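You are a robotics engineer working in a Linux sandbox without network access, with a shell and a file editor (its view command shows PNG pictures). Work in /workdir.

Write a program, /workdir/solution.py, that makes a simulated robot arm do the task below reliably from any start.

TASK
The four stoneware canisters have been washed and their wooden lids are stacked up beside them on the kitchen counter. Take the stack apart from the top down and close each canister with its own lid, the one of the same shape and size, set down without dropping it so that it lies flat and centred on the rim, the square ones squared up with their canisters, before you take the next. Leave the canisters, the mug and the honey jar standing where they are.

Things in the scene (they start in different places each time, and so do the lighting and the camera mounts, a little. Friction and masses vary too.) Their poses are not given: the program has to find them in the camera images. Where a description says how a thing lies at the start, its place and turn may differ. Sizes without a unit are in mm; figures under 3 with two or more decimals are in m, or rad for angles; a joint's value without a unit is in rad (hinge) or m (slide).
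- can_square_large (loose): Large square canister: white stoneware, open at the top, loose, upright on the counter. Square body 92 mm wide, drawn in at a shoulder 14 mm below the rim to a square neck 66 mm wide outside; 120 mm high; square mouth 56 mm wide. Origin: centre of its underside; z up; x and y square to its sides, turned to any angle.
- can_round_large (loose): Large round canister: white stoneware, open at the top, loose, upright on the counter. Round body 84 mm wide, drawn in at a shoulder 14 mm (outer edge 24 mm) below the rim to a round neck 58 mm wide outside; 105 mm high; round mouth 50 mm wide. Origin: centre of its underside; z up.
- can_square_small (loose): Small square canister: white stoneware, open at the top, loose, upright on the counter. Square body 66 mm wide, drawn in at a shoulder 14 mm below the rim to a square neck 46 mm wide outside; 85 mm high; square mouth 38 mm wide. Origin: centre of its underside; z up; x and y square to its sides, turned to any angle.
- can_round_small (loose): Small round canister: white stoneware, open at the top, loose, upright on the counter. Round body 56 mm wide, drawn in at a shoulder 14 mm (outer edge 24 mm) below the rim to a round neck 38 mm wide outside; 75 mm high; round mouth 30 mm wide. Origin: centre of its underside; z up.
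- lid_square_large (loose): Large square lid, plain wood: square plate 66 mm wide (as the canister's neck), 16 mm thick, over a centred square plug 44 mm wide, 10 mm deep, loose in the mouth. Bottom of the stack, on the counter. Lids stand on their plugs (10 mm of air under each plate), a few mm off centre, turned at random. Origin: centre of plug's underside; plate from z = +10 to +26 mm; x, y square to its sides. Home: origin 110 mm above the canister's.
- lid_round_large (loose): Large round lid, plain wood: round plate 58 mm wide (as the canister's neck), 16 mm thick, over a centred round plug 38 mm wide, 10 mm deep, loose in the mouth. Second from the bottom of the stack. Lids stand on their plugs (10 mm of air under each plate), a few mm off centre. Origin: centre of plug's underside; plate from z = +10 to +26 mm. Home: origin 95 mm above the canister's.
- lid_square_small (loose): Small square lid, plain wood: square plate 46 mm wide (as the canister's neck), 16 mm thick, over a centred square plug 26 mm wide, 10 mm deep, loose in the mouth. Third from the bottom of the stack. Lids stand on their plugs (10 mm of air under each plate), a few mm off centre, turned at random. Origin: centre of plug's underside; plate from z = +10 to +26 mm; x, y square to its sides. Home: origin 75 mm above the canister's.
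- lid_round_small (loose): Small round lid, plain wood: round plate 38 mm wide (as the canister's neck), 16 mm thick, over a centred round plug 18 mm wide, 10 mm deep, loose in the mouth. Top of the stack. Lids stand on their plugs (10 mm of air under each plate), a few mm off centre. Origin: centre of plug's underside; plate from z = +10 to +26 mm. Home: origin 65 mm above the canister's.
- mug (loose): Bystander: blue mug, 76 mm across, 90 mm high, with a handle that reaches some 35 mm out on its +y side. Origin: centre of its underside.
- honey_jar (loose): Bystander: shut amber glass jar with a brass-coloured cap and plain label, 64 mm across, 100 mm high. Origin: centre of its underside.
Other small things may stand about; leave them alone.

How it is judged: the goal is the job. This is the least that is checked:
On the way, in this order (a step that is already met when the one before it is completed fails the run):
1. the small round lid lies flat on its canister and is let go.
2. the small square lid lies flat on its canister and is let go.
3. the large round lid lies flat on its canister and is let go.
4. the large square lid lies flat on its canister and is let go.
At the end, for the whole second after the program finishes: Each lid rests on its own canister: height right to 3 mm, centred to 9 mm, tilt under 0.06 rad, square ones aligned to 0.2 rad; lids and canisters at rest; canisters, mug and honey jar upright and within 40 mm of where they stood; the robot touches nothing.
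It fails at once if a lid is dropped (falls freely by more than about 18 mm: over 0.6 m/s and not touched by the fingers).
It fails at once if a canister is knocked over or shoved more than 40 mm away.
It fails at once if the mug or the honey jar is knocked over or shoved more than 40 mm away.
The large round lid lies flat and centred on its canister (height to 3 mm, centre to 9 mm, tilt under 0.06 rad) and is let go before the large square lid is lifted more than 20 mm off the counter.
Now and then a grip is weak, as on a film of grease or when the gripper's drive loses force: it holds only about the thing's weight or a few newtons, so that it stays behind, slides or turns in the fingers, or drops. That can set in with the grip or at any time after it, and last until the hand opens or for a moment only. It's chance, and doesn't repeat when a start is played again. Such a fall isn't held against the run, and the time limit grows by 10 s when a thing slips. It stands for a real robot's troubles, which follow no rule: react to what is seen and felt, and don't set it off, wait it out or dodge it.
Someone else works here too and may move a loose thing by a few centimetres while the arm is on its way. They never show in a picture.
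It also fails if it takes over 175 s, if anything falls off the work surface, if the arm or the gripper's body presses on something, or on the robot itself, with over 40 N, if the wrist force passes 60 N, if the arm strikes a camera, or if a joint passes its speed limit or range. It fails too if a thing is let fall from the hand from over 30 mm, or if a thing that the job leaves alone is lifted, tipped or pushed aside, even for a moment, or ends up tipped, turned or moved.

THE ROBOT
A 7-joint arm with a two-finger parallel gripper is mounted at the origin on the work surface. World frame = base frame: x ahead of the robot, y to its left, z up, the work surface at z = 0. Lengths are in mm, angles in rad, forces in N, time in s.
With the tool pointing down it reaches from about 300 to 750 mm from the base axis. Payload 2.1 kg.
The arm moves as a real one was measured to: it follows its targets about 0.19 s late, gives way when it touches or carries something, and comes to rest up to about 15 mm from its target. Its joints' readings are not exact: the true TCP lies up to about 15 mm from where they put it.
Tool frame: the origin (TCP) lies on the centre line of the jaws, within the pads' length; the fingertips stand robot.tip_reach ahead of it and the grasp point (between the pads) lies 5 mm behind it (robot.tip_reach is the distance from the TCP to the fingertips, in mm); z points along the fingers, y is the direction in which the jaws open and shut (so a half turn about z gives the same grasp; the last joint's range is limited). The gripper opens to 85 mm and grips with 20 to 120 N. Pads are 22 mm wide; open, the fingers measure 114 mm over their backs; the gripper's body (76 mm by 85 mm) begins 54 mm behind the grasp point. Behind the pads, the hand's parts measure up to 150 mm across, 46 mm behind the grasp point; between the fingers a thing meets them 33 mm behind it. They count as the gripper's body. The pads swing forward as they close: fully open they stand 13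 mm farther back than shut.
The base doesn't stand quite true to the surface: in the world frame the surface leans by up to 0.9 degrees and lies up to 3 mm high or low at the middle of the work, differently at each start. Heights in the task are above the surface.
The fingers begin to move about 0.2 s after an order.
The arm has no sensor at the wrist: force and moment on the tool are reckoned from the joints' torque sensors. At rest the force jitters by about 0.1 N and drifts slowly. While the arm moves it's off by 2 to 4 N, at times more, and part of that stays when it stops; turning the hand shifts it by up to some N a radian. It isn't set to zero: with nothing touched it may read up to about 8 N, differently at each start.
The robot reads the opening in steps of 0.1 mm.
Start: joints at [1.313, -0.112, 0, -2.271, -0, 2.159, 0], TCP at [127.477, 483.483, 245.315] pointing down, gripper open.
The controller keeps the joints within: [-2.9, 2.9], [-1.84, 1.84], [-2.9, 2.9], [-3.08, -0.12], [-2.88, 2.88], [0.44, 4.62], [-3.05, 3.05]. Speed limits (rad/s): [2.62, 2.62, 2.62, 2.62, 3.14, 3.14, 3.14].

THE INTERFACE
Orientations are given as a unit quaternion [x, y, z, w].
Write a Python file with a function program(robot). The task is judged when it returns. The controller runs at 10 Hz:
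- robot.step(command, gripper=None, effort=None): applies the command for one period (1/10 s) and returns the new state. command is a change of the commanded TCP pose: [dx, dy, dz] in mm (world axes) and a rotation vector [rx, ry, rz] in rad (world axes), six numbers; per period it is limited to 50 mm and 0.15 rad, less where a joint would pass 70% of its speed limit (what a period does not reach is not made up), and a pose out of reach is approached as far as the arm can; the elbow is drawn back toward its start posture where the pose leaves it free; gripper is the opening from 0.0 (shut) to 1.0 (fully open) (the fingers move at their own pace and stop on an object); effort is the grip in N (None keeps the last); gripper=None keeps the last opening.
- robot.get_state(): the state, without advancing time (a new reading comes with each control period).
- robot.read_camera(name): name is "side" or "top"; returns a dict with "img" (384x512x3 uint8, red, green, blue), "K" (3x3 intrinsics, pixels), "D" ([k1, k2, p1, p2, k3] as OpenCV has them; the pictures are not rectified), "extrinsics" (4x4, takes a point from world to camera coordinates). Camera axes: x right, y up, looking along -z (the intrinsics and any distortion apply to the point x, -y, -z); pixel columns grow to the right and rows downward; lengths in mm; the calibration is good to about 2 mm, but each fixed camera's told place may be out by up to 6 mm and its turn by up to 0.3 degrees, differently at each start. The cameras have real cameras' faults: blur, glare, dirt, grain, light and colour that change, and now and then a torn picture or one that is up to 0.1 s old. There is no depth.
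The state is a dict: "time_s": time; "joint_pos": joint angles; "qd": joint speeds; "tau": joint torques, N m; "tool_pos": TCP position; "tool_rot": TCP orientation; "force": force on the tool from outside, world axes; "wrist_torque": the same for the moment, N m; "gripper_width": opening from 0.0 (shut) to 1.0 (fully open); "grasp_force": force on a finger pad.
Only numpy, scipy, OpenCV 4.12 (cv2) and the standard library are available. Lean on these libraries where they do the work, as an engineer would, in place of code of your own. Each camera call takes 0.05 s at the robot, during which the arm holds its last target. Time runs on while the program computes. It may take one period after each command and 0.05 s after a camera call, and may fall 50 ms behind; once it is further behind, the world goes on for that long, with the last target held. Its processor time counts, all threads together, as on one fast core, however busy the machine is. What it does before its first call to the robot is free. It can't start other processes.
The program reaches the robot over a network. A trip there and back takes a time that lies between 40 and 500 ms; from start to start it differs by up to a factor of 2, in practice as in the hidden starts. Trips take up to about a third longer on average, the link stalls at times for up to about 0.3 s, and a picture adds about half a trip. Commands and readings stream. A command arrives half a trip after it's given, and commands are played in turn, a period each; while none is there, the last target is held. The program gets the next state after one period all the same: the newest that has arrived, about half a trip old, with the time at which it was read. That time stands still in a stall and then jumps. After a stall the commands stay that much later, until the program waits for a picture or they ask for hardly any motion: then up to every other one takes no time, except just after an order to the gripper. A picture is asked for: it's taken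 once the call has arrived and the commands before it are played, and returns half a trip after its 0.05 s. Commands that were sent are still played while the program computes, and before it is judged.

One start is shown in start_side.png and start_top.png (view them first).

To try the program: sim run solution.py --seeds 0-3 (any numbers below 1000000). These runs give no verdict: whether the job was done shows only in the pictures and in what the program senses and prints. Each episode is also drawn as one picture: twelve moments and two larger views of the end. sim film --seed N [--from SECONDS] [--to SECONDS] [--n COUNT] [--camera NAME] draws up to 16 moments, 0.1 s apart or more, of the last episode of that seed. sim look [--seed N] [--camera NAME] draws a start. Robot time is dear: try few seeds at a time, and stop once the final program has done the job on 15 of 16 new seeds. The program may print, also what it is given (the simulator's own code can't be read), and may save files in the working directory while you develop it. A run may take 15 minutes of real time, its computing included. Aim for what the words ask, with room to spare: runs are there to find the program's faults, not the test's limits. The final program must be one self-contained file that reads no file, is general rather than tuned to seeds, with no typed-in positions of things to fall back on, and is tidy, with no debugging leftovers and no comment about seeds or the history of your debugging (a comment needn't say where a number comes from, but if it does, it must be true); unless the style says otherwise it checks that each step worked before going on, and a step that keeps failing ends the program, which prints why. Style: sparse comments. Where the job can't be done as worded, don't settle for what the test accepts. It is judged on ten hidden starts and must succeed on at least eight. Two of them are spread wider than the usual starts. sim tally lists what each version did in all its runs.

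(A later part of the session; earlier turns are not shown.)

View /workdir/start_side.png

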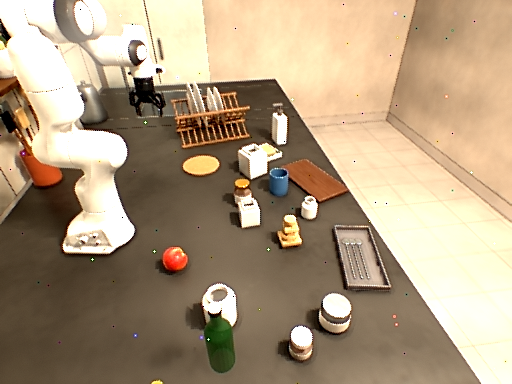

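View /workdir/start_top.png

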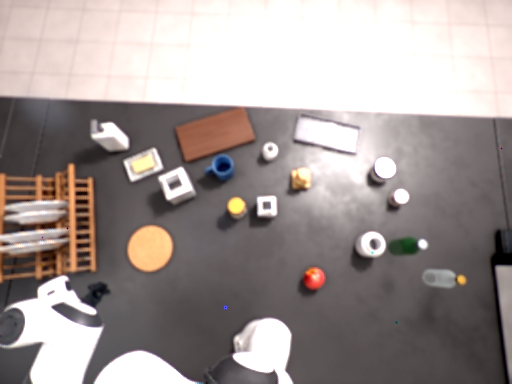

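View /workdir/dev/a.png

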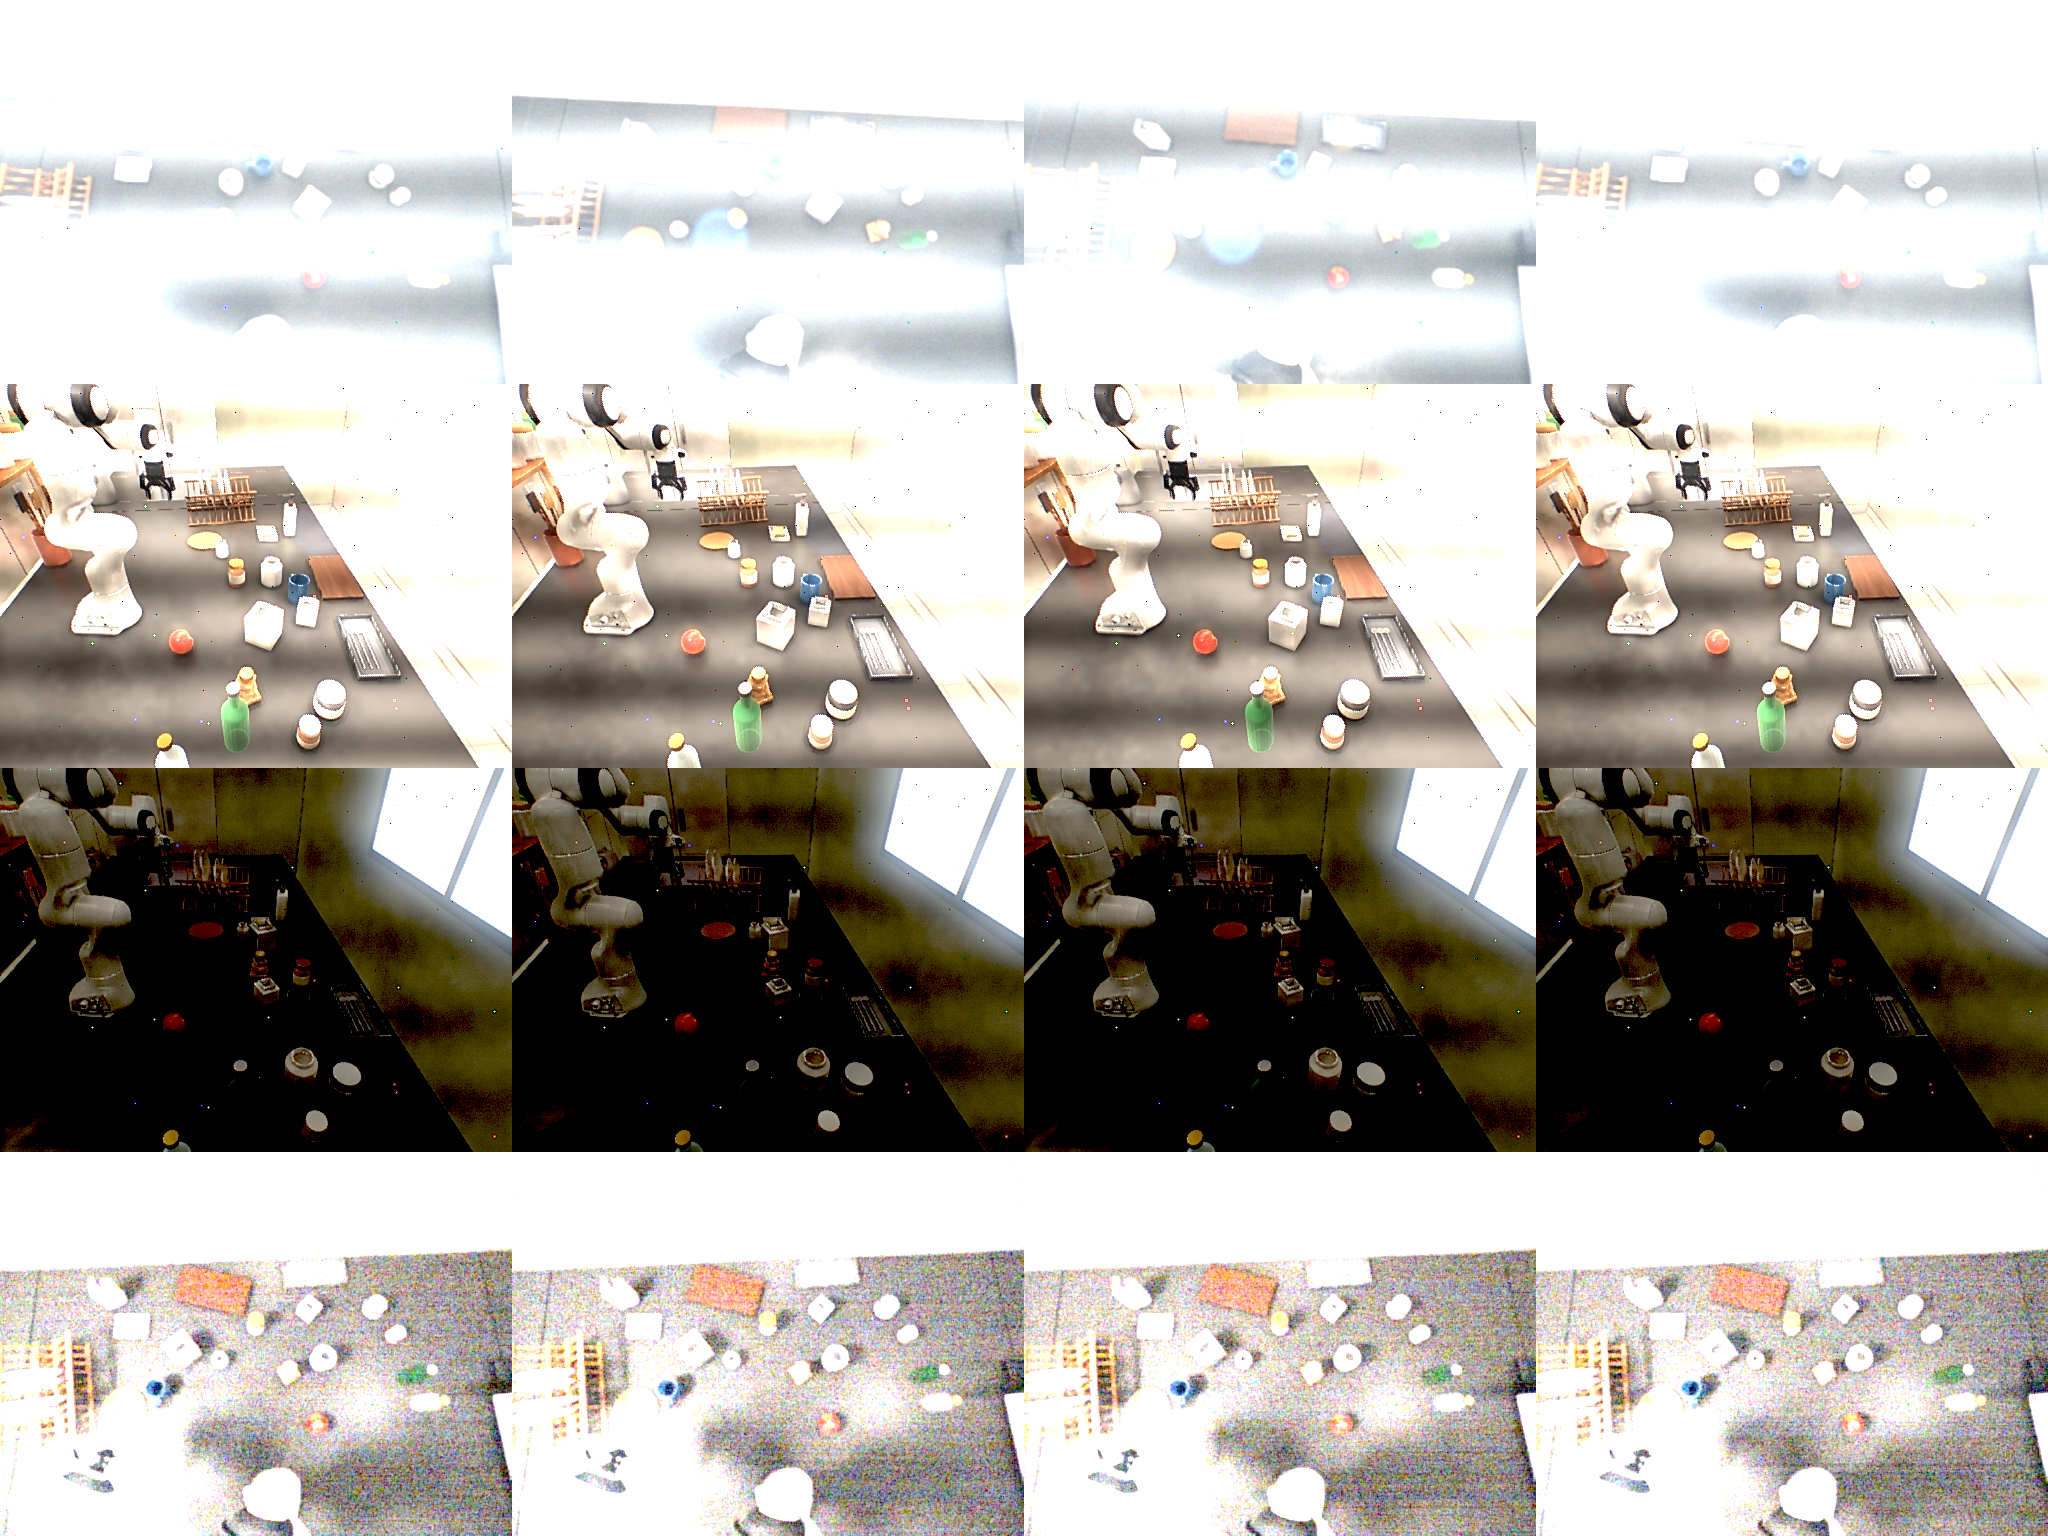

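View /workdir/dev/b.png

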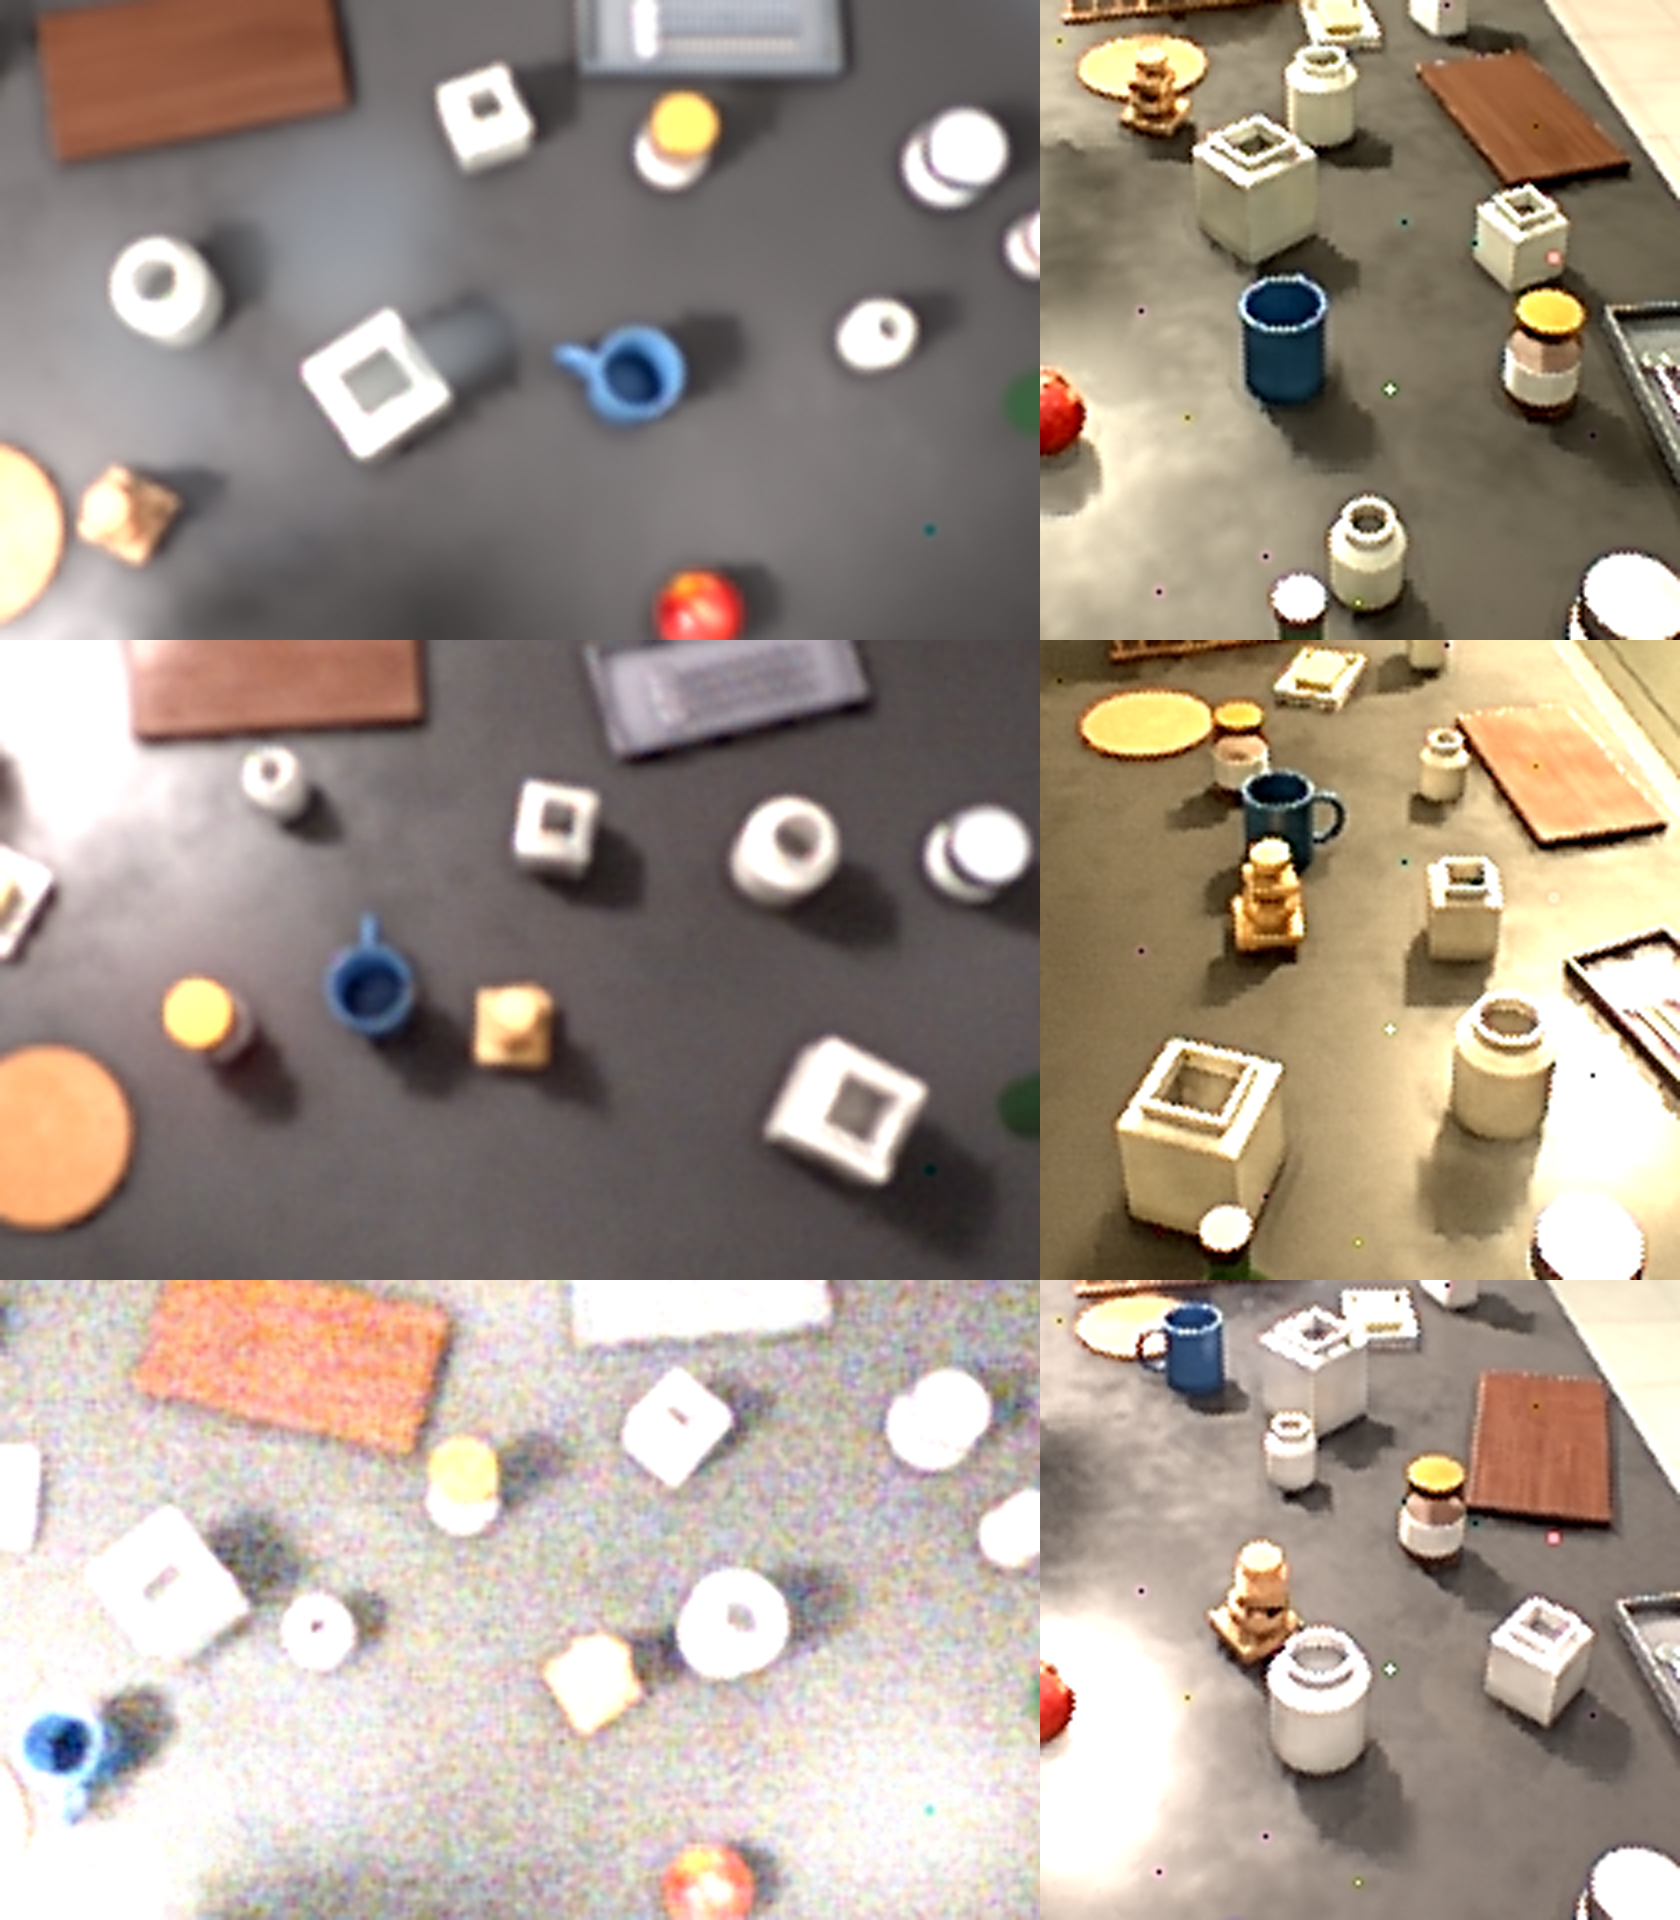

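```bash
cd /workdir; cat > dev/exp1.py <<'E'
import numpy as np, pickle
from scipy.spatial.transform import Rotation as R
def down(yaw): return R.from_euler('z',yaw)*R.from_euler('x',np.pi)
def program(robot):
    s=robot.get_state(); C={'p':s['tool_pos'].copy(),'r':R.from_quat(s['tool_rot'])}
    log=[];pics=[];tag=['']
    def step(dp=np.zeros(3),dr=np.zeros(3),g=None):
        s=robot.step(np.r_[dp,dr],gripper=g); C['p']=C['p']+dp; C['r']=R.from_rotvec(dr)*C['r']
        log.append((tag[0],C['p'].copy(),C['r'].as_quat(),s)); return s
    def move(p,r=None,v=250,w=0.9):
        dp=np.array(p)-C['p']; dr=(r*C['r'].inv()).as_rotvec() if r is not None else np.zeros(3)
        n=int(np.ceil(15*max(np.linalg.norm(dp)/v,np.linalg.norm(dr)/w)))+1
        u=np.linspace(0,1,n+1); u=3*u*u-2*u**3
        for d in np.diff(u): step(dp*d,dr*d)
    def wait(n,g=None):
        for i in range(n): step(g=g)
    def snap(cams=('side','top'),n=1):
        for c in cams:
            for i in range(n):
                pics.append((tag[0],c,robot.read_camera(c),robot.get_state()))
    tag[0]='bg';snap(n=3)
    tag[0]='m1';move([400,300,250],down(0.6));wait(15);snap()
    tag[0]='m2';move([500,0,250],down(0));wait(15);snap()
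    for k,d in enumerate(([5,0,0],[2,0,0],[-2,0,0],[-5,0,0],[0,5,0],[0,2,0],[0,-2,0],[0,-5,0],[0,0,-5],[0,0,2],[0,0,5])):
        tag[0]='s%d'%k; step(np.array(d,float)); wait(10)
    tag[0]='m3';move([450,-280,220],down(-0.5));wait(10);snap()
    for k,y in enumerate(np.arange(-1.6,1.6,0.4)):
        tag[0]='y%d'%k;move([450,-280,220],down(y));wait(6);snap(('side',),2)
    tag[0]='m4';move([450,-280,220],down(1.57));wait(12,0.5);snap(('side',),2);wait(12,0.);snap(('side',),2);wait(10,1.)
    tag[0]='t1';move([500,0,250],R.from_euler('x',0.7)*down(1.57));wait(10);snap()
    tag[0]='t2';move([500,0,250],R.from_euler('y',-0.9)*down(0));wait(10);snap()
    tag[0]='m5';move([340,-30,200],down(0));wait(1,0.);move([340,-30,60]);wait(10)
    tag[0]='touch';f0=log[-1][3]['force'][2]
    for i in range(70):
        s=step(np.array([0,0,-1.5]))
        if s['force'][2]-f0>12:break
    tag[0]='hold';wait(12);snap()
    tag[0]='up'
    for i in range(20): step(np.array([0,0,1.5]))
    wait(5)
    pickle.dump((log,pics),open('/workdir/data/exp1.pkl','wb'))
E
sim run dev/exp1.py --seeds 3; python3 -c "import matplotlib; print(matplotlib.__version__)"
python3 - <<'E'
import pickle,numpy as np
from scipy.spatial.transform import Rotation as R
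np.set_printoptions(precision=1,suppress=True,linewidth=200)
log,pics=pickle.load(open('data/exp1.pkl','rb'))
for i,(t,p,q,s) in enumerate(log):
    last=i+1==len(log) or log[i+1][0]!=t
    if t in('m2','s0','s3','touch','hold','up') or last:
        print(t,'%.2f'%s['time_s'],p,s['tool_pos']-p,(R.from_quat(s['tool_rot'])*R.from_quat(q).inv()).as_rotvec()*1000,s['force'],s['wrist_torque']*100,'%.2f'%s['gripper_width'])
E
```

```text
seed 3: ran (75.9 s)
  peaks (forces smoothed over 0.04 s; joint_speed as a share of its limit): {'wrist_N': 27.33, 'joint_speed': 0.7}
seed 3 drawn, picture: /workdir/pics/film_13_3.png
1 run
m1 5.96 [400. 300. 250.] [-3.6 -2.2 -1.9] [ 2.4 -3.9 10.6] [ 3.6 -1.  -0.6] [ -5.8 -22.   -8.3] 1.00
m2 6.94 [400.7 297.8 250. ] [-4.  -0.6 -1.9] [-0.6 -6.1 14.3] [2.7 0.3 1.3] [  6.2 -22.7  -2.6] 1.00
m2 7.06 [402.8 291.6 250. ] [-6.   5.7 -1.9] [-0.6 -6.1 26.8] [2.8 0.3 1.4] [  5.7 -22.8  -2.7] 1.00
m2 7.15 [406.1 281.8 250. ] [-9.3 15.5 -1.9] [-0.7 -6.1 46.4] [2.8 0.3 1.4] [  5.9 -24.   -3.5] 1.00
m2 7.27 [410.4 268.8 250. ] [-13.5  28.3  -1.9] [-0.8 -6.1 72. ] [ 2.2 -0.1  1.3] [  2.7 -19.2  -3.9] 1.00
m2 7.32 [415.6 253.1 250. ] [-18.5  43.6  -1.9] [ -1.   -6.2 102.5] [1.4 0.1 0.4] [  3.1 -10.3  -3.5] 1.00
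m2 7.47 [421.6 235.2 250. ] [-21.3  57.3  -1.9] [ -1.2  -6.2 127.6] [ 1.6 -0.9 -0.8] [-4.8 -7.5 -7.5] 1.00
m2 7.56 [428.2 215.5 250. ] [-23.9  71.5  -1.9] [ -1.3  -6.2 153.4] [ 2.5 -1.2 -0. ] [ -4.9 -16.5 -10. ] 1.00
m2 7.67 [435.2 194.4 250. ] [-25.   83.4  -2.4] [ -2.   -5.3 173.3] [2.4 0.9 2.1] [ 11.8 -23.9  -1.3] 1.00
m2 7.74 [442.5 172.4 250. ] [-27.7  96.7  -3.3] [ -2.9  -3.2 197.3] [ 0.9 -0.7 -1.1] [-3.7 -2.4 -6. ] 1.00
m2 7.81 [450. 150. 250.] [-30.9 109.9  -4.3] [ -3.2  -0.8 221.7] [ 2.6 -1.  -0.4] [ -4.1 -17.5  -8.6] 1.00
m2 7.96 [457.5 127.6 250. ] [-28.3 106.7  -5.5] [ -1.    4.1 210.5] [ 1.3 -0.2 -0.4] [ 1.5 -8.7 -2.5] 1.00
m2 8.02 [464.8 105.6 250. ] [-31.6 117.2  -5.5] [  0.9   5.2 229.5] [ 2.6 -1.8  1.5] [ -8.2 -25.3 -10.8] 1.00
m2 8.14 [471.8  84.5 250. ] [-29.6 111.4  -5. ] [  3.6   5.5 216. ] [ 2.1 -0.1 -1.9] [-0.1 -8.6 -2. ] 1.00
m2 8.28 [478.4  64.8 250. ] [-26.6 100.8  -4.2] [  4.9   4.3 194. ] [ 0.9 -0.3 -0.1] [-1.1 -9.5 -1.4] 1.00
m2 8.38 [484.4  46.9 250. ] [-25.   93.9  -3.8] [  5.5   3.3 179.2] [ 2.  -2.1  0.6] [-11.7 -17.7  -7.1] 1.00
m2 8.48 [489.6  31.2 250. ] [-24.1  87.9  -3.8] [  5.9   3.2 165.9] [ 2.  -1.4 -0.4] [ -8.9 -14.4  -4.2] 1.00
m2 8.57 [493.9  18.2 250. ] [-24.3  83.5  -4.1] [  6.6   3.5 155.5] [ 3.5 -1.  -1.2] [ -4.8 -21.4  -3.4] 1.00
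m2 8.65 [497.2   8.4 250. ] [-24.8  79.3  -4.3] [  7.5   3.8 145.9] [ 3.3 -1.5  0.3] [ -8.9 -26.1  -5.8] 1.00
m2 8.77 [499.3   2.2 250. ] [-23.  64.  -4.] [  9.4   3.2 112.7] [ 2.7 -2.8 -0.5] [-17.7 -19.3  -9.1] 1.00
m2 8.88 [500.   0. 250.] [-19.9  47.9  -2.7] [11.   0.1 79.1] [ 1.1 -2.5  1. ] [-15.8 -15.1  -8.3] 1.00
m2 8.97 [500.   0. 250.] [-16.   33.1  -1.5] [10.9 -3.1 49.3] [ 3.6 -2.1  0.2] [-13.4 -26.7  -4.8] 1.00
m2 9.07 [500.   0. 250.] [-12.6  21.6  -0.9] [ 9.3 -4.9 26.9] [ 2.  -1.8 -0.1] [-13.2 -15.1  -4.5] 1.00
m2 9.15 [500.   0. 250.] [-9.9 13.3 -1. ] [ 7.1 -5.5 11.2] [ 0.4 -3.1 -0.1] [-18.9  -5.3  -9.6] 1.00
m2 9.28 [500.   0. 250.] [-6.9  4.9 -1.6] [ 4.1 -5.  -3.8] [ 1.2 -2.9 -0.3] [-17.3 -10.9  -9. ] 1.00
m2 9.38 [500.   0. 250.] [-5.6  1.7 -2.2] [ 2.2 -4.  -9.1] [ 1.1 -2.2 -0.9] [-11.6  -6.2  -5.6] 1.00
m2 9.46 [500.   0. 250.] [-5.2  1.3 -2.5] [ 0.9 -3.6 -9.7] [ 1.2 -2.2 -0.5] [-11.8  -9.7  -6.2] 1.00
m2 9.55 [500.   0. 250.] [-5.   1.7 -2.6] [-0.5 -3.6 -8.6] [ 1.9 -2.   0.6] [-10.6 -18.6  -6.6] 1.00
m2 9.67 [500.   0. 250.] [-4.9  2.3 -2.4] [-2.1 -3.9 -7.1] [ 1.9 -1.8  0.1] [ -9.3 -15.6  -5.7] 1.00
m2 9.76 [500.   0. 250.] [-4.9  2.4 -2.3] [-3.3 -4.2 -6.8] [ 1.8 -2.1  0.7] [-11.9 -17.1  -7.8] 1.00
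m2 9.85 [500.   0. 250.] [-4.9  2.2 -2.1] [-4.4 -4.5 -7.1] [ 1.6 -1.7  0. ] [ -8.8 -13.1  -5.1] 1.00
m2 9.94 [500.   0. 250.] [-4.9  1.8 -2. ] [-5.4 -4.7 -7.5] [ 1.7 -1.9  1.1] [-10.1 -18.   -6.1] 1.00
m2 10.07 [500.   0. 250.] [-4.8  1.5 -2. ] [-6.9 -4.8 -8. ] [ 1.7 -1.2  0.4] [ -5.4 -15.   -2.6] 1.00
m2 10.18 [500.   0. 250.] [-4.9  1.3 -2. ] [-8.1 -4.8 -8.1] [ 1.9 -1.7  0.9] [ -9.  -19.1  -5. ] 1.00
m2 10.26 [500.   0. 250.] [-4.9  1.1 -2. ] [-9.  -4.8 -8. ] [ 1.8 -2.5  0.4] [-13.  -16.1  -7.2] 1.00
m2 10.37 [500.   0. 250.] [-4.9  0.9 -2. ] [-10.2  -4.8  -7.8] [ 1.1 -2.3  0.1] [-11.2 -10.8  -8.1] 1.00
s0 11.38 [505.   0. 250.] [-9.9  0.3 -2. ] [-13.3  -4.7  -7.2] [ 1.1 -1.5 -0.1] [ -6.2 -10.4  -5. ] 1.00
s0 11.47 [505.   0. 250.] [-9.9  0.3 -2. ] [-13.3  -4.7  -7.2] [ 1.1 -1.5 -0.2] [-5.8 -9.5 -5.1] 1.00
s0 11.57 [505.   0. 250.] [-9.9  0.3 -2. ] [-13.3  -4.7  -7.2] [ 1.  -1.6 -0.1] [-6.3 -9.7 -4.6] 1.00
s0 11.68 [505.   0. 250.] [-9.7  0.4 -1.9] [-13.1  -4.9  -7.2] [ 0.7 -2.1 -0.4] [-8.7 -5.6 -6. ] 1.00
s0 11.78 [505.   0. 250.] [-8.   0.4 -1.6] [-12.7  -6.   -7.2] [ 1.1 -2.6  0.3] [-13.  -10.2  -8.6] 1.00
s0 11.89 [505.   0. 250.] [-6.1  0.4 -1.6] [-12.9  -6.3  -7.3] [ 1.8 -1.8 -0.9] [ -6.9 -11.1  -6.4] 1.00
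s0 12.00 [505.   0. 250.] [-5.3  0.4 -2.1] [-13.3  -5.6  -7.3] [ 2.  -1.6 -0.6] [ -6.7 -12.8  -3.8] 1.00
s0 12.07 [505.   0. 250.] [-5.   0.3 -2.3] [-13.5  -5.2  -7.3] [ 1.7 -2.2 -0.5] [-10.  -11.9  -7.3] 1.00
s0 12.16 [505.   0. 250.] [-4.9  0.3 -2.4] [-13.6  -5.   -7.3] [ 1.9 -1.8 -0.8] [ -6.1 -12.7  -4.9] 1.00
s0 12.27 [505.   0. 250.] [-4.9  0.3 -2.4] [-13.7  -5.1  -7.3] [ 2.  -1.9 -0.4] [ -8.6 -14.8  -5.5] 1.00
s0 12.39 [505.   0. 250.] [-4.8  0.3 -2.3] [-13.8  -5.2  -7.3] [ 1.9 -2.  -0.3] [ -9.2 -14.5  -6.1] 1.00
s1 13.50 [507.   0. 250.] [-4.8  0.2 -2.3] [-14.3  -5.7  -7.4] [ 1.4 -1.7 -0.9] [-6.1 -8.6 -5.9] 1.00
s2 14.59 [505.   0. 250.] [-2.8  0.1 -2.1] [-14.9  -6.   -7.5] [ 1.2 -1.1 -0.8] [-2.6 -7.7 -2.9] 1.00
s3 14.69 [500.   0. 250.] [ 2.2  0.1 -2.1] [-14.9  -6.   -7.5] [ 1.1 -1.  -1. ] [-2.2 -6.7 -2.1] 1.00
s3 14.80 [500.   0. 250.] [ 2.2  0.1 -2.1] [-14.9  -6.   -7.5] [ 1.1 -1.1 -1. ] [-2.4 -5.3 -3. ] 1.00
s3 14.90 [500.   0. 250.] [ 2.2  0.1 -2.1] [-14.9  -6.   -7.5] [ 0.9 -1.2 -1. ] [-2.8 -5.  -3.8] 1.00
s3 14.93 [500.   0. 250.] [ 2.2  0.1 -2.1] [-14.9  -6.   -7.5] [ 1.  -1.1 -0.9] [-2.8 -6.  -3.2] 1.00
s3 14.93 [500.   0. 250.] [ 2.2  0.1 -2.1] [-14.9  -6.   -7.5] [ 1.  -1.1 -0.9] [-2.8 -6.  -3.2] 1.00
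s3 15.18 [500.   0. 250.] [ 2.2  0.1 -2. ] [-15.3  -6.1  -7.6] [ 1.  -1.4 -0.9] [-4.4 -5.3 -3.9] 1.00
s3 15.27 [500.   0. 250.] [ 2.2  0.1 -2. ] [-15.4  -6.1  -7.6] [ 1.  -1.4 -0.7] [-4.5 -5.9 -4.1] 1.00
s3 15.40 [500.   0. 250.] [ 2.2  0.  -2. ] [-15.4  -6.1  -7.6] [ 1.  -1.6 -0.7] [-6.  -6.2 -4.3] 1.00
s3 15.48 [500.   0. 250.] [ 2.2  0.  -2. ] [-15.4  -6.1  -7.6] [ 1.1 -1.5 -0.9] [-4.6 -6.8 -5.3] 1.00
s3 15.59 [500.   0. 250.] [ 2.2  0.  -2. ] [-15.4  -6.1  -7.6] [ 1.  -1.7 -0.8] [-5.6 -5.8 -5.8] 1.00
s3 15.69 [500.   0. 250.] [ 2.2  0.1 -2. ] [-15.4  -6.1  -7.6] [ 1.2 -1.5 -0.7] [-5.  -8.1 -4.7] 1.00
s4 16.80 [500.   5. 250.] [ 2.2 -0.1 -2. ] [-14.2  -6.2  -0.5] [ 0.2 -3.  -0.6] [-14.9  -1.8 -12.2] 1.00
s5 17.89 [500.   7. 250.] [ 2.1 -0.2 -2. ] [-13.7  -6.3   1.8] [ 2.3 -1.5  0.1] [ -5.7 -17.7  -2.9] 1.00
s6 19.00 [500.   5. 250.] [ 2.1 -0.  -2. ] [-13.8  -6.3  -1.8] [ 2.9 -2.  -0.6] [ -8.5 -18.4  -5.3] 1.00
s7 20.05 [500.   0. 250.] [ 2.2  0.2 -2. ] [-14.   -6.2  -7.9] [ 2.6 -1.3  1. ] [ -5.9 -22.3  -2.8] 1.00
s8 21.18 [500.   0. 245.] [-0.7  0.2 -0.1] [-14.3   0.8  -7.7] [ 1.5 -2.2  0.2] [-10.6 -15.   -7. ] 1.00
s9 22.31 [500.   0. 247.] [-0.7  0.2 -2.1] [-14.6   0.7  -7.8] [ 1.8 -2.2  0.7] [-11.7 -18.8  -6.9] 1.00
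s10 23.37 [500.   0. 252.] [-0.3  0.1 -6.7] [-14.7  -0.1  -7.7] [ 3.  -2.1  0.8] [-10.3 -25.9  -5. ] 1.00
m3 26.29 [ 450. -280.  220.] [-7.3  5.5 -0.9] [-6.1 16.7 -3.6] [ 1.5 -1.9 -0.8] [ -7.7 -15.3  -1.1] 1.00
y0 29.80 [ 450. -280.  220.] [-7.6  5.2 -1.1] [-3.9 16.  18.1] [-0.1 -2.1  1.3] [-19.4 -10.5   2.3] 1.00
y1 32.08 [ 450. -280.  220.] [-7.1  6.  -1.1] [ -4.4  16.1 -15. ] [ 0.7 -1.7 -0.5] [ -9.3 -15.4   1.5] 1.00
y2 34.38 [ 450. -280.  220.] [-7.2  5.8 -1.1] [ -4.6  16.2 -13.8] [ 0.9 -1.9  0.3] [-11.7 -15.3  -1. ] 1.00
y3 36.74 [ 450. -280.  220.] [-7.2  5.6 -1. ] [ -4.8  16.1 -12.7] [ 1.7 -3.2 -0.1] [-18.4 -16.   -5.7] 1.00
y4 39.05 [ 450. -280.  220.] [-7.4  5.3 -1. ] [ -4.9  16.1 -13.7] [ 1.8 -1.6  0.9] [-10.1 -19.4  -3.3] 1.00
y5 41.31 [ 450. -280.  220.] [-7.3  5.4 -1. ] [ -3.9  15.5 -11.6] [ 2.4 -1.5 -1.1] [-10.4 -13.2  -7. ] 1.00
y6 43.60 [ 450. -280.  220.] [-7.2  5.5 -1. ] [ -2.9  14.9 -12.7] [ 1.6 -0.7  0.2] [ -6.4 -12.1  -6. ] 1.00
y7 45.94 [ 450. -280.  220.] [-7.2  5.5 -1.3] [ -2.3  15.2 -11.6] [ 2.  -0.   0.5] [ -3.  -14.4  -6.7] 1.00
m4 52.76 [ 450. -280.  220.] [-7.   5.6 -1.6] [-2.1 15.6 -8. ] [1.1 1.4 0.2] [ 2.4 -9.  -4.2] 0.90
t1 55.68 [500.   0. 250.] [-2.8 -1.1 -4.2] [-20.5   7.   -8.7] [ 0.5 -0.5  1.9] [-76.8  -2.3  -4.8] 1.00
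t2 60.38 [500.   0. 250.] [ 0.5  3.2 -4.3] [ 2.9 13.4  1.7] [ 0.8 -2.4 -0.5] [  0.6 103.2 -17.1] 1.00
m5 65.09 [340. -30.  60.] [6.9 3.5 5.1] [ 15.7 -57.5   6. ] [ 0.1 -2.3  0.8] [-15.   -0.1  -9.5] 0.00
touch 65.21 [340.  -30.   58.5] [6.9 3.5 6.6] [ 15.4 -57.5   6.1] [ 0.1 -2.5  0.8] [-16.1   1.1 -10.6] 0.00
touch 65.26 [340. -30.  57.] [6.9 3.5 8.1] [ 15.3 -57.4   6.1] [-0.  -2.7  0.7] [-17.1   1.7 -11.7] 0.00
touch 65.40 [340.  -30.   55.5] [6.9 3.5 9.6] [ 15.  -57.3   6.2] [ 0.1 -2.6  0.5] [-16.    2.3 -10.9] 0.00
touch 65.49 [340. -30.  54.] [ 6.9  3.5 11.1] [ 14.8 -57.2   6.2] [ 0.  -2.6  0.4] [-17.5   3.  -11.3] 0.00
touch 65.62 [340.  -30.   52.5] [ 7.   3.5 12.6] [ 14.1 -57.3   6.5] [ 0.7 -2.4  0.6] [-14.4  -1.9  -9.6] 0.00
touch 65.71 [340. -30.  51.] [ 7.3  3.4 14.2] [ 12.5 -58.2   6.8] [ 2.  -2.6  0.6] [-15.   -9.3  -9.3] 0.00
touch 65.80 [340.  -30.   49.5] [ 7.8  3.3 15.7] [ 10.7 -59.5   7.2] [ 2.5 -2.1  0.5] [-12.4 -12.2  -7.1] 0.00
touch 65.90 [340. -30.  48.] [ 8.2  3.4 16.6] [  9.5 -60.4   7.6] [ 2.5 -2.   0.3] [-12.  -10.4  -6.6] 0.00
touch 65.99 [340.  -30.   46.5] [ 8.4  3.7 17.1] [  9.  -60.8   8. ] [ 2.8 -2.2 -0.2] [-12.8 -10.6  -8. ] 0.00
touch 66.10 [340. -30.  45.] [ 8.5  3.9 17. ] [  9.  -60.7   8.1] [ 1.6 -2.5 -0.3] [-13.7  -4.1  -9.2] 0.00
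touch 66.19 [340.  -30.   43.5] [ 8.5  3.8 17.1] [  9.  -60.4   8.1] [ 0.7 -2.3 -0.3] [-13.2   1.1  -9.9] 0.00
touch 66.30 [340. -30.  42.] [ 8.4  3.5 16.8] [  9.  -60.    7.8] [ 0.9 -2.   0.9] [-12.   -4.3  -7.1] 0.00
touch 66.39 [340.  -30.   40.5] [ 8.4  3.3 16.9] [  8.9 -59.8   7.6] [ 2.  -0.9  0. ] [-5.  -7.8 -2.1] 0.00
touch 66.44 [340. -30.  39.] [ 8.4  3.2 17.6] [  8.9 -59.6   7.5] [ 2.6 -0.9  1.1] [ -6.  -16.3  -2.4] 0.00
touch 66.61 [340.  -30.   37.5] [ 8.4  2.8 16.6] [  8.4 -59.2   7.3] [ 1.3 -2.   2. ] [-12.9 -11.8  -8.3] 0.00
touch 66.67 [340. -30.  36.] [ 8.4  2.7 17.2] [  8.2 -59.1   7.3] [ 0.5 -1.7  0.8] [-9.5 -0.3 -6.4] 0.00
touch 66.79 [340.  -30.   34.5] [ 8.4  2.6 16.9] [  7.6 -58.9   7.4] [ 1.6 -1.8  1. ] [-10.6  -9.5  -6.6] 0.00
touch 66.87 [340. -30.  33.] [ 8.4  2.5 17.2] [  7.2 -58.8   7.4] [ 1.2 -2.1 -0.1] [-10.9  -2.4  -7.2] 0.00
touch 67.01 [340.  -30.   31.5] [ 8.4  2.4 16.6] [  6.5 -58.5   7.5] [ 2.7 -2.4  1.3] [-15.  -18.1  -7.6] 0.00
touch 67.11 [340. -30.  30.] [ 8.4  2.3 16.6] [  6.  -58.3   7.6] [ 2.7 -2.3 -0.1] [-11.9 -12.   -6.7] 0.00
touch 67.21 [340.  -30.   28.5] [ 8.4  2.2 16.6] [  5.4 -58.1   7.7] [ 2.4 -2.   0.1] [ -9.9 -12.   -5.5] 0.00
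touch 67.31 [340. -30.  27.] [ 8.4  2.1 16.6] [  4.8 -57.9   7.7] [ 1.9 -2.6  1.1] [-14.9 -12.   -9.9] 0.00
touch 67.39 [340.  -30.   25.5] [ 8.4  1.9 16.9] [  4.3 -57.7   7.8] [ 1.7 -2.9  1.2] [-17.5 -11.6 -10.6] 0.00
touch 67.46 [340. -30.  24.] [ 8.3  1.9 17.3] [  3.8 -57.6   7.9] [ 0.9 -2.6 -0.8] [-13.1   2.6 -10.1] 0.00
touch 67.46 [340.  -30.   22.5] [ 8.3  1.9 18.8] [  3.8 -57.6   7.9] [ 0.9 -2.6 -0.8] [-13.1   2.6 -10.1] 0.00
touch 67.72 [340. -30.  21.] [ 8.2  1.9 16.4] [  2.  -57.1   8.5] [ 1.6 -1.9 -0.2] [-9.2 -4.  -6.8] 0.00
touch 67.78 [340.  -30.   19.5] [ 8.2  2.1 16.9] [  1.4 -57.    8.8] [ 1.6 -2.1  0.4] [-11.3  -6.9  -7.4] 0.00
touch 67.92 [340. -30.  18.] [ 8.   2.6 16.5] [  1.2 -56.6   9. ] [ 1.7 -2.4 -0.1] [-12.8  -5.1  -7.2] 0.00
touch 67.99 [340.  -30.   16.5] [ 8.   3.  17.2] [  1.2 -56.6   9.6] [ 1.2 -1.   0.7] [-3.4 -5.9 -3.5] 0.00
touch 68.07 [340. -30.  15.] [ 8.   2.5 17.9] [  0.2 -56.8   9.4] [ 2.  -0.1  1. ] [  1.6 -12.8   1. ] 0.00
touch 68.21 [340.  -30.   13.5] [ 7.6  0.1 17.5] [ -1.3 -57.    7.6] [ 2.6 -2.4  1.6] [-13.9 -18.5  -8.2] 0.00
touch 68.29 [340. -30.  12.] [ 7.4 -0.6 17.7] [ -1.5 -57.    7.2] [ 2.8 -2.5  1.2] [-14.4 -18.2  -8.5] 0.00
touch 68.41 [340.  -30.   10.5] [ 6.9 -0.5 17.3] [ -1.6 -56.7   7.3] [ 1.8 -2.1  1.5] [-10.3 -13.8  -6.9] 0.00
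touch 68.50 [340. -30.   9.] [ 6.6 -0.3 17.3] [ -1.9 -56.6   7.5] [ 2.  -1.9  1. ] [ -9.3 -12.8  -5.9] 0.00
touch 68.60 [340.  -30.    7.5] [ 6.3 -0.2 17.3] [ -2.3 -56.5   7.6] [ 2.  -2.7  0.2] [-13.  -10.3  -9.7] 0.00
touch 68.69 [340. -30.   6.] [ 6.1 -0.2 17.5] [ -2.6 -56.6   7.6] [ 2.2 -1.2 -0.9] [-3.2 -5.  -2. ] 0.00
touch 68.80 [340.  -30.    4.5] [ 6.1 -0.3 17.5] [ -2.9 -56.7   7.5] [ 2.5 -1.5  1.5] [ -7.4 -17.6  -3.2] 0.00
touch 68.90 [340. -30.   3.] [ 6.1 -0.4 17.6] [ -3.  -56.8   7.3] [ 2.3 -3.5  0.6] [-19.  -12.7 -12.7] 0.00
touch 69.02 [340.  -30.    1.5] [ 6.2 -0.4 17.4] [ -2.9 -56.8   7.2] [ 2.5 -2.8  0.8] [-14.7 -14.1  -9.3] 0.00
touch 69.11 [340. -30.   0.] [ 6.2 -0.3 17.5] [ -2.8 -56.9   7.1] [ 2.4 -3.1  1.5] [-17.4 -17.3 -10.6] 0.00
touch 69.20 [340.  -30.   -1.5] [ 6.2 -0.3 17.7] [ -2.7 -56.9   6.9] [ 2.8 -3.8 -0.4] [-19.6 -11.7 -12.6] 0.00
touch 69.31 [340. -30.  -3.] [ 6.2 -0.2 17.6] [ -2.5 -56.9   6.8] [ 2.9 -2.3  0. ] [-11.3 -14.7  -7.4] 0.00
touch 69.39 [340.  -30.   -4.5] [ 6.2 -0.2 17.9] [ -2.4 -56.9   6.7] [ 2.3 -1.8  0.9] [ -9.1 -15.   -5.7] 0.00
touch 69.49 [340. -30.  -6.] [ 6.3 -0.2 18.5] [ -3.6 -57.6   7.3] [-5.   0.5 17. ] [ 67.  175.9  -5.3] 0.00
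hold 69.58 [340. -30.  -6.] [ 6.2 -0.  18.5] [ -6.6 -58.    8.1] [-4.4 -1.7 16.9] [  8.7 157.8  -9.6] 0.00
hold 69.67 [340. -30.  -6.] [ 6.2  0.1 18.5] [ -9.2 -58.8   8.7] [-4.8 -0.3 19. ] [ 50.3 171.6  -8.8] 0.00
hold 69.81 [340. -30.  -6.] [ 6.2  0.2 18.5] [-13.3 -60.    9.9] [-6.6  0.3 21.7] [ 58.1 211.2  -7.7] 0.00
hold 69.90 [340. -30.  -6.] [ 6.2  0.3 18.5] [-15.8 -60.7  10.6] [-7.   1.  24.6] [ 67.1 234.3  -6.1] 0.00
hold 69.98 [340. -30.  -6.] [ 6.2  0.4 18.5] [-17.9 -61.4  11.3] [-8.4  1.4 26.2] [ 77.9 263.1  -6.6] 0.00
hold 70.11 [340. -30.  -6.] [ 6.2  0.5 18.5] [-20.  -61.8  11.5] [-8.   0.6 25.1] [ 66.3 260.   -9.8] 0.00
hold 70.19 [340. -30.  -6.] [ 6.2  0.5 18.5] [-20.4 -61.9  11.9] [-7.8  1.  25.1] [ 70.7 258.3  -8.9] 0.00
hold 70.28 [340. -30.  -6.] [ 6.2  0.5 18.5] [-20.7 -62.   12.1] [-7.5  0.8 25.2] [ 70.7 255.4  -9.2] 0.00
hold 70.38 [340. -30.  -6.] [ 6.2  0.5 18.5] [-20.8 -62.1  12.3] [-7.6  0.7 25.3] [ 70.5 255.   -9.1] 0.00
hold 70.52 [340. -30.  -6.] [ 6.2  0.5 18.6] [-21.  -62.3  12.5] [-7.6  0.7 25.4] [ 70.4 255.2  -9.5] 0.00
hold 70.62 [340. -30.  -6.] [ 6.2  0.5 18.6] [-21.1 -62.4  12.7] [-7.7  1.  25.2] [ 70.2 255.4  -9.8] 0.00
hold 70.72 [340. -30.  -6.] [ 6.2  0.5 18.6] [-21.3 -62.5  12.8] [-7.7  1.  24.9] [ 69.2 255.3  -8.3] 0.00
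up 71.79 [340.  -30.   -4.5] [ 6.2  0.6 17.1] [-22.1 -62.8  13.7] [-7.7  0.4 24.9] [ 62.1 252.8 -11.9] 0.00
up 71.97 [340. -30.  -3.] [ 6.2  0.6 15.6] [-22.1 -62.8  13.7] [-7.8  0.4 25.1] [ 62.1 253.6 -12.1] 0.00
up 72.08 [340.  -30.   -1.5] [ 6.2  0.6 14.1] [-22.1 -62.8  13.7] [-7.8  0.4 25.1] [ 62.6 251.4 -12. ] 0.00
up 72.14 [340. -30.   0.] [ 6.2  0.6 12.6] [-22.1 -62.8  13.7] [-7.8  0.4 25.1] [ 61.6 251.5 -11.5] 0.00
up 72.27 [340.  -30.    1.5] [ 6.2  0.5 11.1] [-22.  -62.8  13.1] [-7.5  1.4 23.8] [ 86.6 241.5 -10.1] 0.00
up 72.38 [340. -30.   3.] [6.3 0.5 9.6] [-21.2 -62.9   8.1] [-6.9  0.2 22.6] [ 50.9 225.6  -9.1] 0.00
up 72.47 [340.  -30.    4.5] [6.3 0.5 8.1] [-19.8 -62.7   4. ] [-7.3 -1.3 20.9] [  7.1 219.9  -8.4] 0.00
up 72.58 [340. -30.   6.] [6.3 0.5 6.7] [-17.5 -62.3   1.5] [-6.8 -1.9 18.6] [ -7.  206.8  -8. ] 0.00
up 72.67 [340.  -30.    7.5] [6.4 0.4 5.2] [-14.9 -62.1   0. ] [-6.2 -2.5 15.7] [-17.2 193.6  -8.7] 0.00
up 72.76 [340. -30.   9.] [6.4 0.3 3.7] [-12.6 -61.9  -1. ] [-6.1 -2.2 14.1] [-23.  172.3  -6.1] 0.00
up 72.83 [340.  -30.   10.5] [6.4 0.2 2.2] [-10.4 -61.7  -1.9] [-4.7 -3.  11.5] [-34.3 147.2  -7.3] 0.00
up 72.97 [340. -30.  12.] [6.5 0.1 0.8] [ -6.2 -61.5  -3.6] [-2.9 -3.5  5. ] [-41.1  91.6  -8.3] 0.00
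up 73.07 [340.  -30.   13.5] [ 7.3  0.9 -0.4] [ -3.2 -62.5  -4. ] [ 2.5 -3.7 -0.4] [-19.2  -8.5 -12.5] 0.00
up 73.17 [340. -30.  15.] [ 8.2  2.7 -1.5] [  0.4 -63.5  -3.6] [ 1.2 -2.6  0.2] [-12.7  -3.3  -9.1] 0.00
up 73.24 [340.  -30.   16.5] [ 8.7  4.  -2.9] [  3.  -64.1  -3.4] [ 1.3 -2.   0.6] [-9.8 -4.8 -8.6] 0.00
up 73.37 [340. -30.  18.] [ 9.4  5.2 -4.1] [  7.2 -64.9  -3.5] [ 1.4 -3.6  0. ] [-19.3  -3.2 -14.2] 0.00
up 73.46 [340.  -30.   19.5] [ 9.9  5.6 -5.2] [  9.8 -65.9  -3.9] [ 1.2 -3.4 -0.3] [-17.9  -1.5 -13.7] 0.00
up 73.52 [340. -30.  21.] [10.3  5.7 -6.3] [ 11.1 -67.   -4.1] [ 1.8 -3.5  0.5] [-20.1  -8.3 -13.1] 0.00
up 73.67 [340.  -30.   22.5] [12.3  5.8 -5.8] [ 13.2 -72.5  -4.6] [ 1.3 -2.8  0.1] [-15.9  -2.8 -10.4] 0.00
up 73.76 [340. -30.  24.] [13.4  5.8 -6.1] [ 13.7 -75.4  -4.7] [ 1.2 -2.1 -0.5] [-11.    1.1  -7.5] 0.00
up 73.86 [340. -30.  24.] [14.1  5.8 -4.6] [ 14.  -76.8  -4.7] [ 2.3 -0.7 -0.3] [-3.2 -6.6 -0.8] 0.00
up 73.92 [340. -30.  24.] [14.5  5.8 -3.6] [ 14.  -77.1  -4.7] [ 1.9 -2.7 -1. ] [-13.7   0.3  -9.9] 0.00
up 74.01 [340. -30.  24.] [14.8  5.8 -2.4] [ 13.9 -77.2  -4.7] [ 1.2 -2.2 -0.8] [-12.2   1.5  -9.7] 0.00
up 74.17 [340. -30.  24.] [15.1  3.6 -0. ] [ 12.9 -76.9  -6.2] [ 2.1 -1.7  0.3] [-10.7  -7.6  -5.9] 0.00
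up 74.28 [340. -30.  24.] [15.3  2.6  1.4] [ 12.2 -77.   -6.4] [ 3.3 -2.5  0.2] [-15.4 -13.4  -7.1] 0.00
Traceback (most recent call last):
  File "<string>", line 1, in <module>
    import matplotlib; print(matplotlib.__version__)
    ^^^^^^^^^^^^^^^^^
ModuleNotFoundError: No module named 'matplotlib'
```

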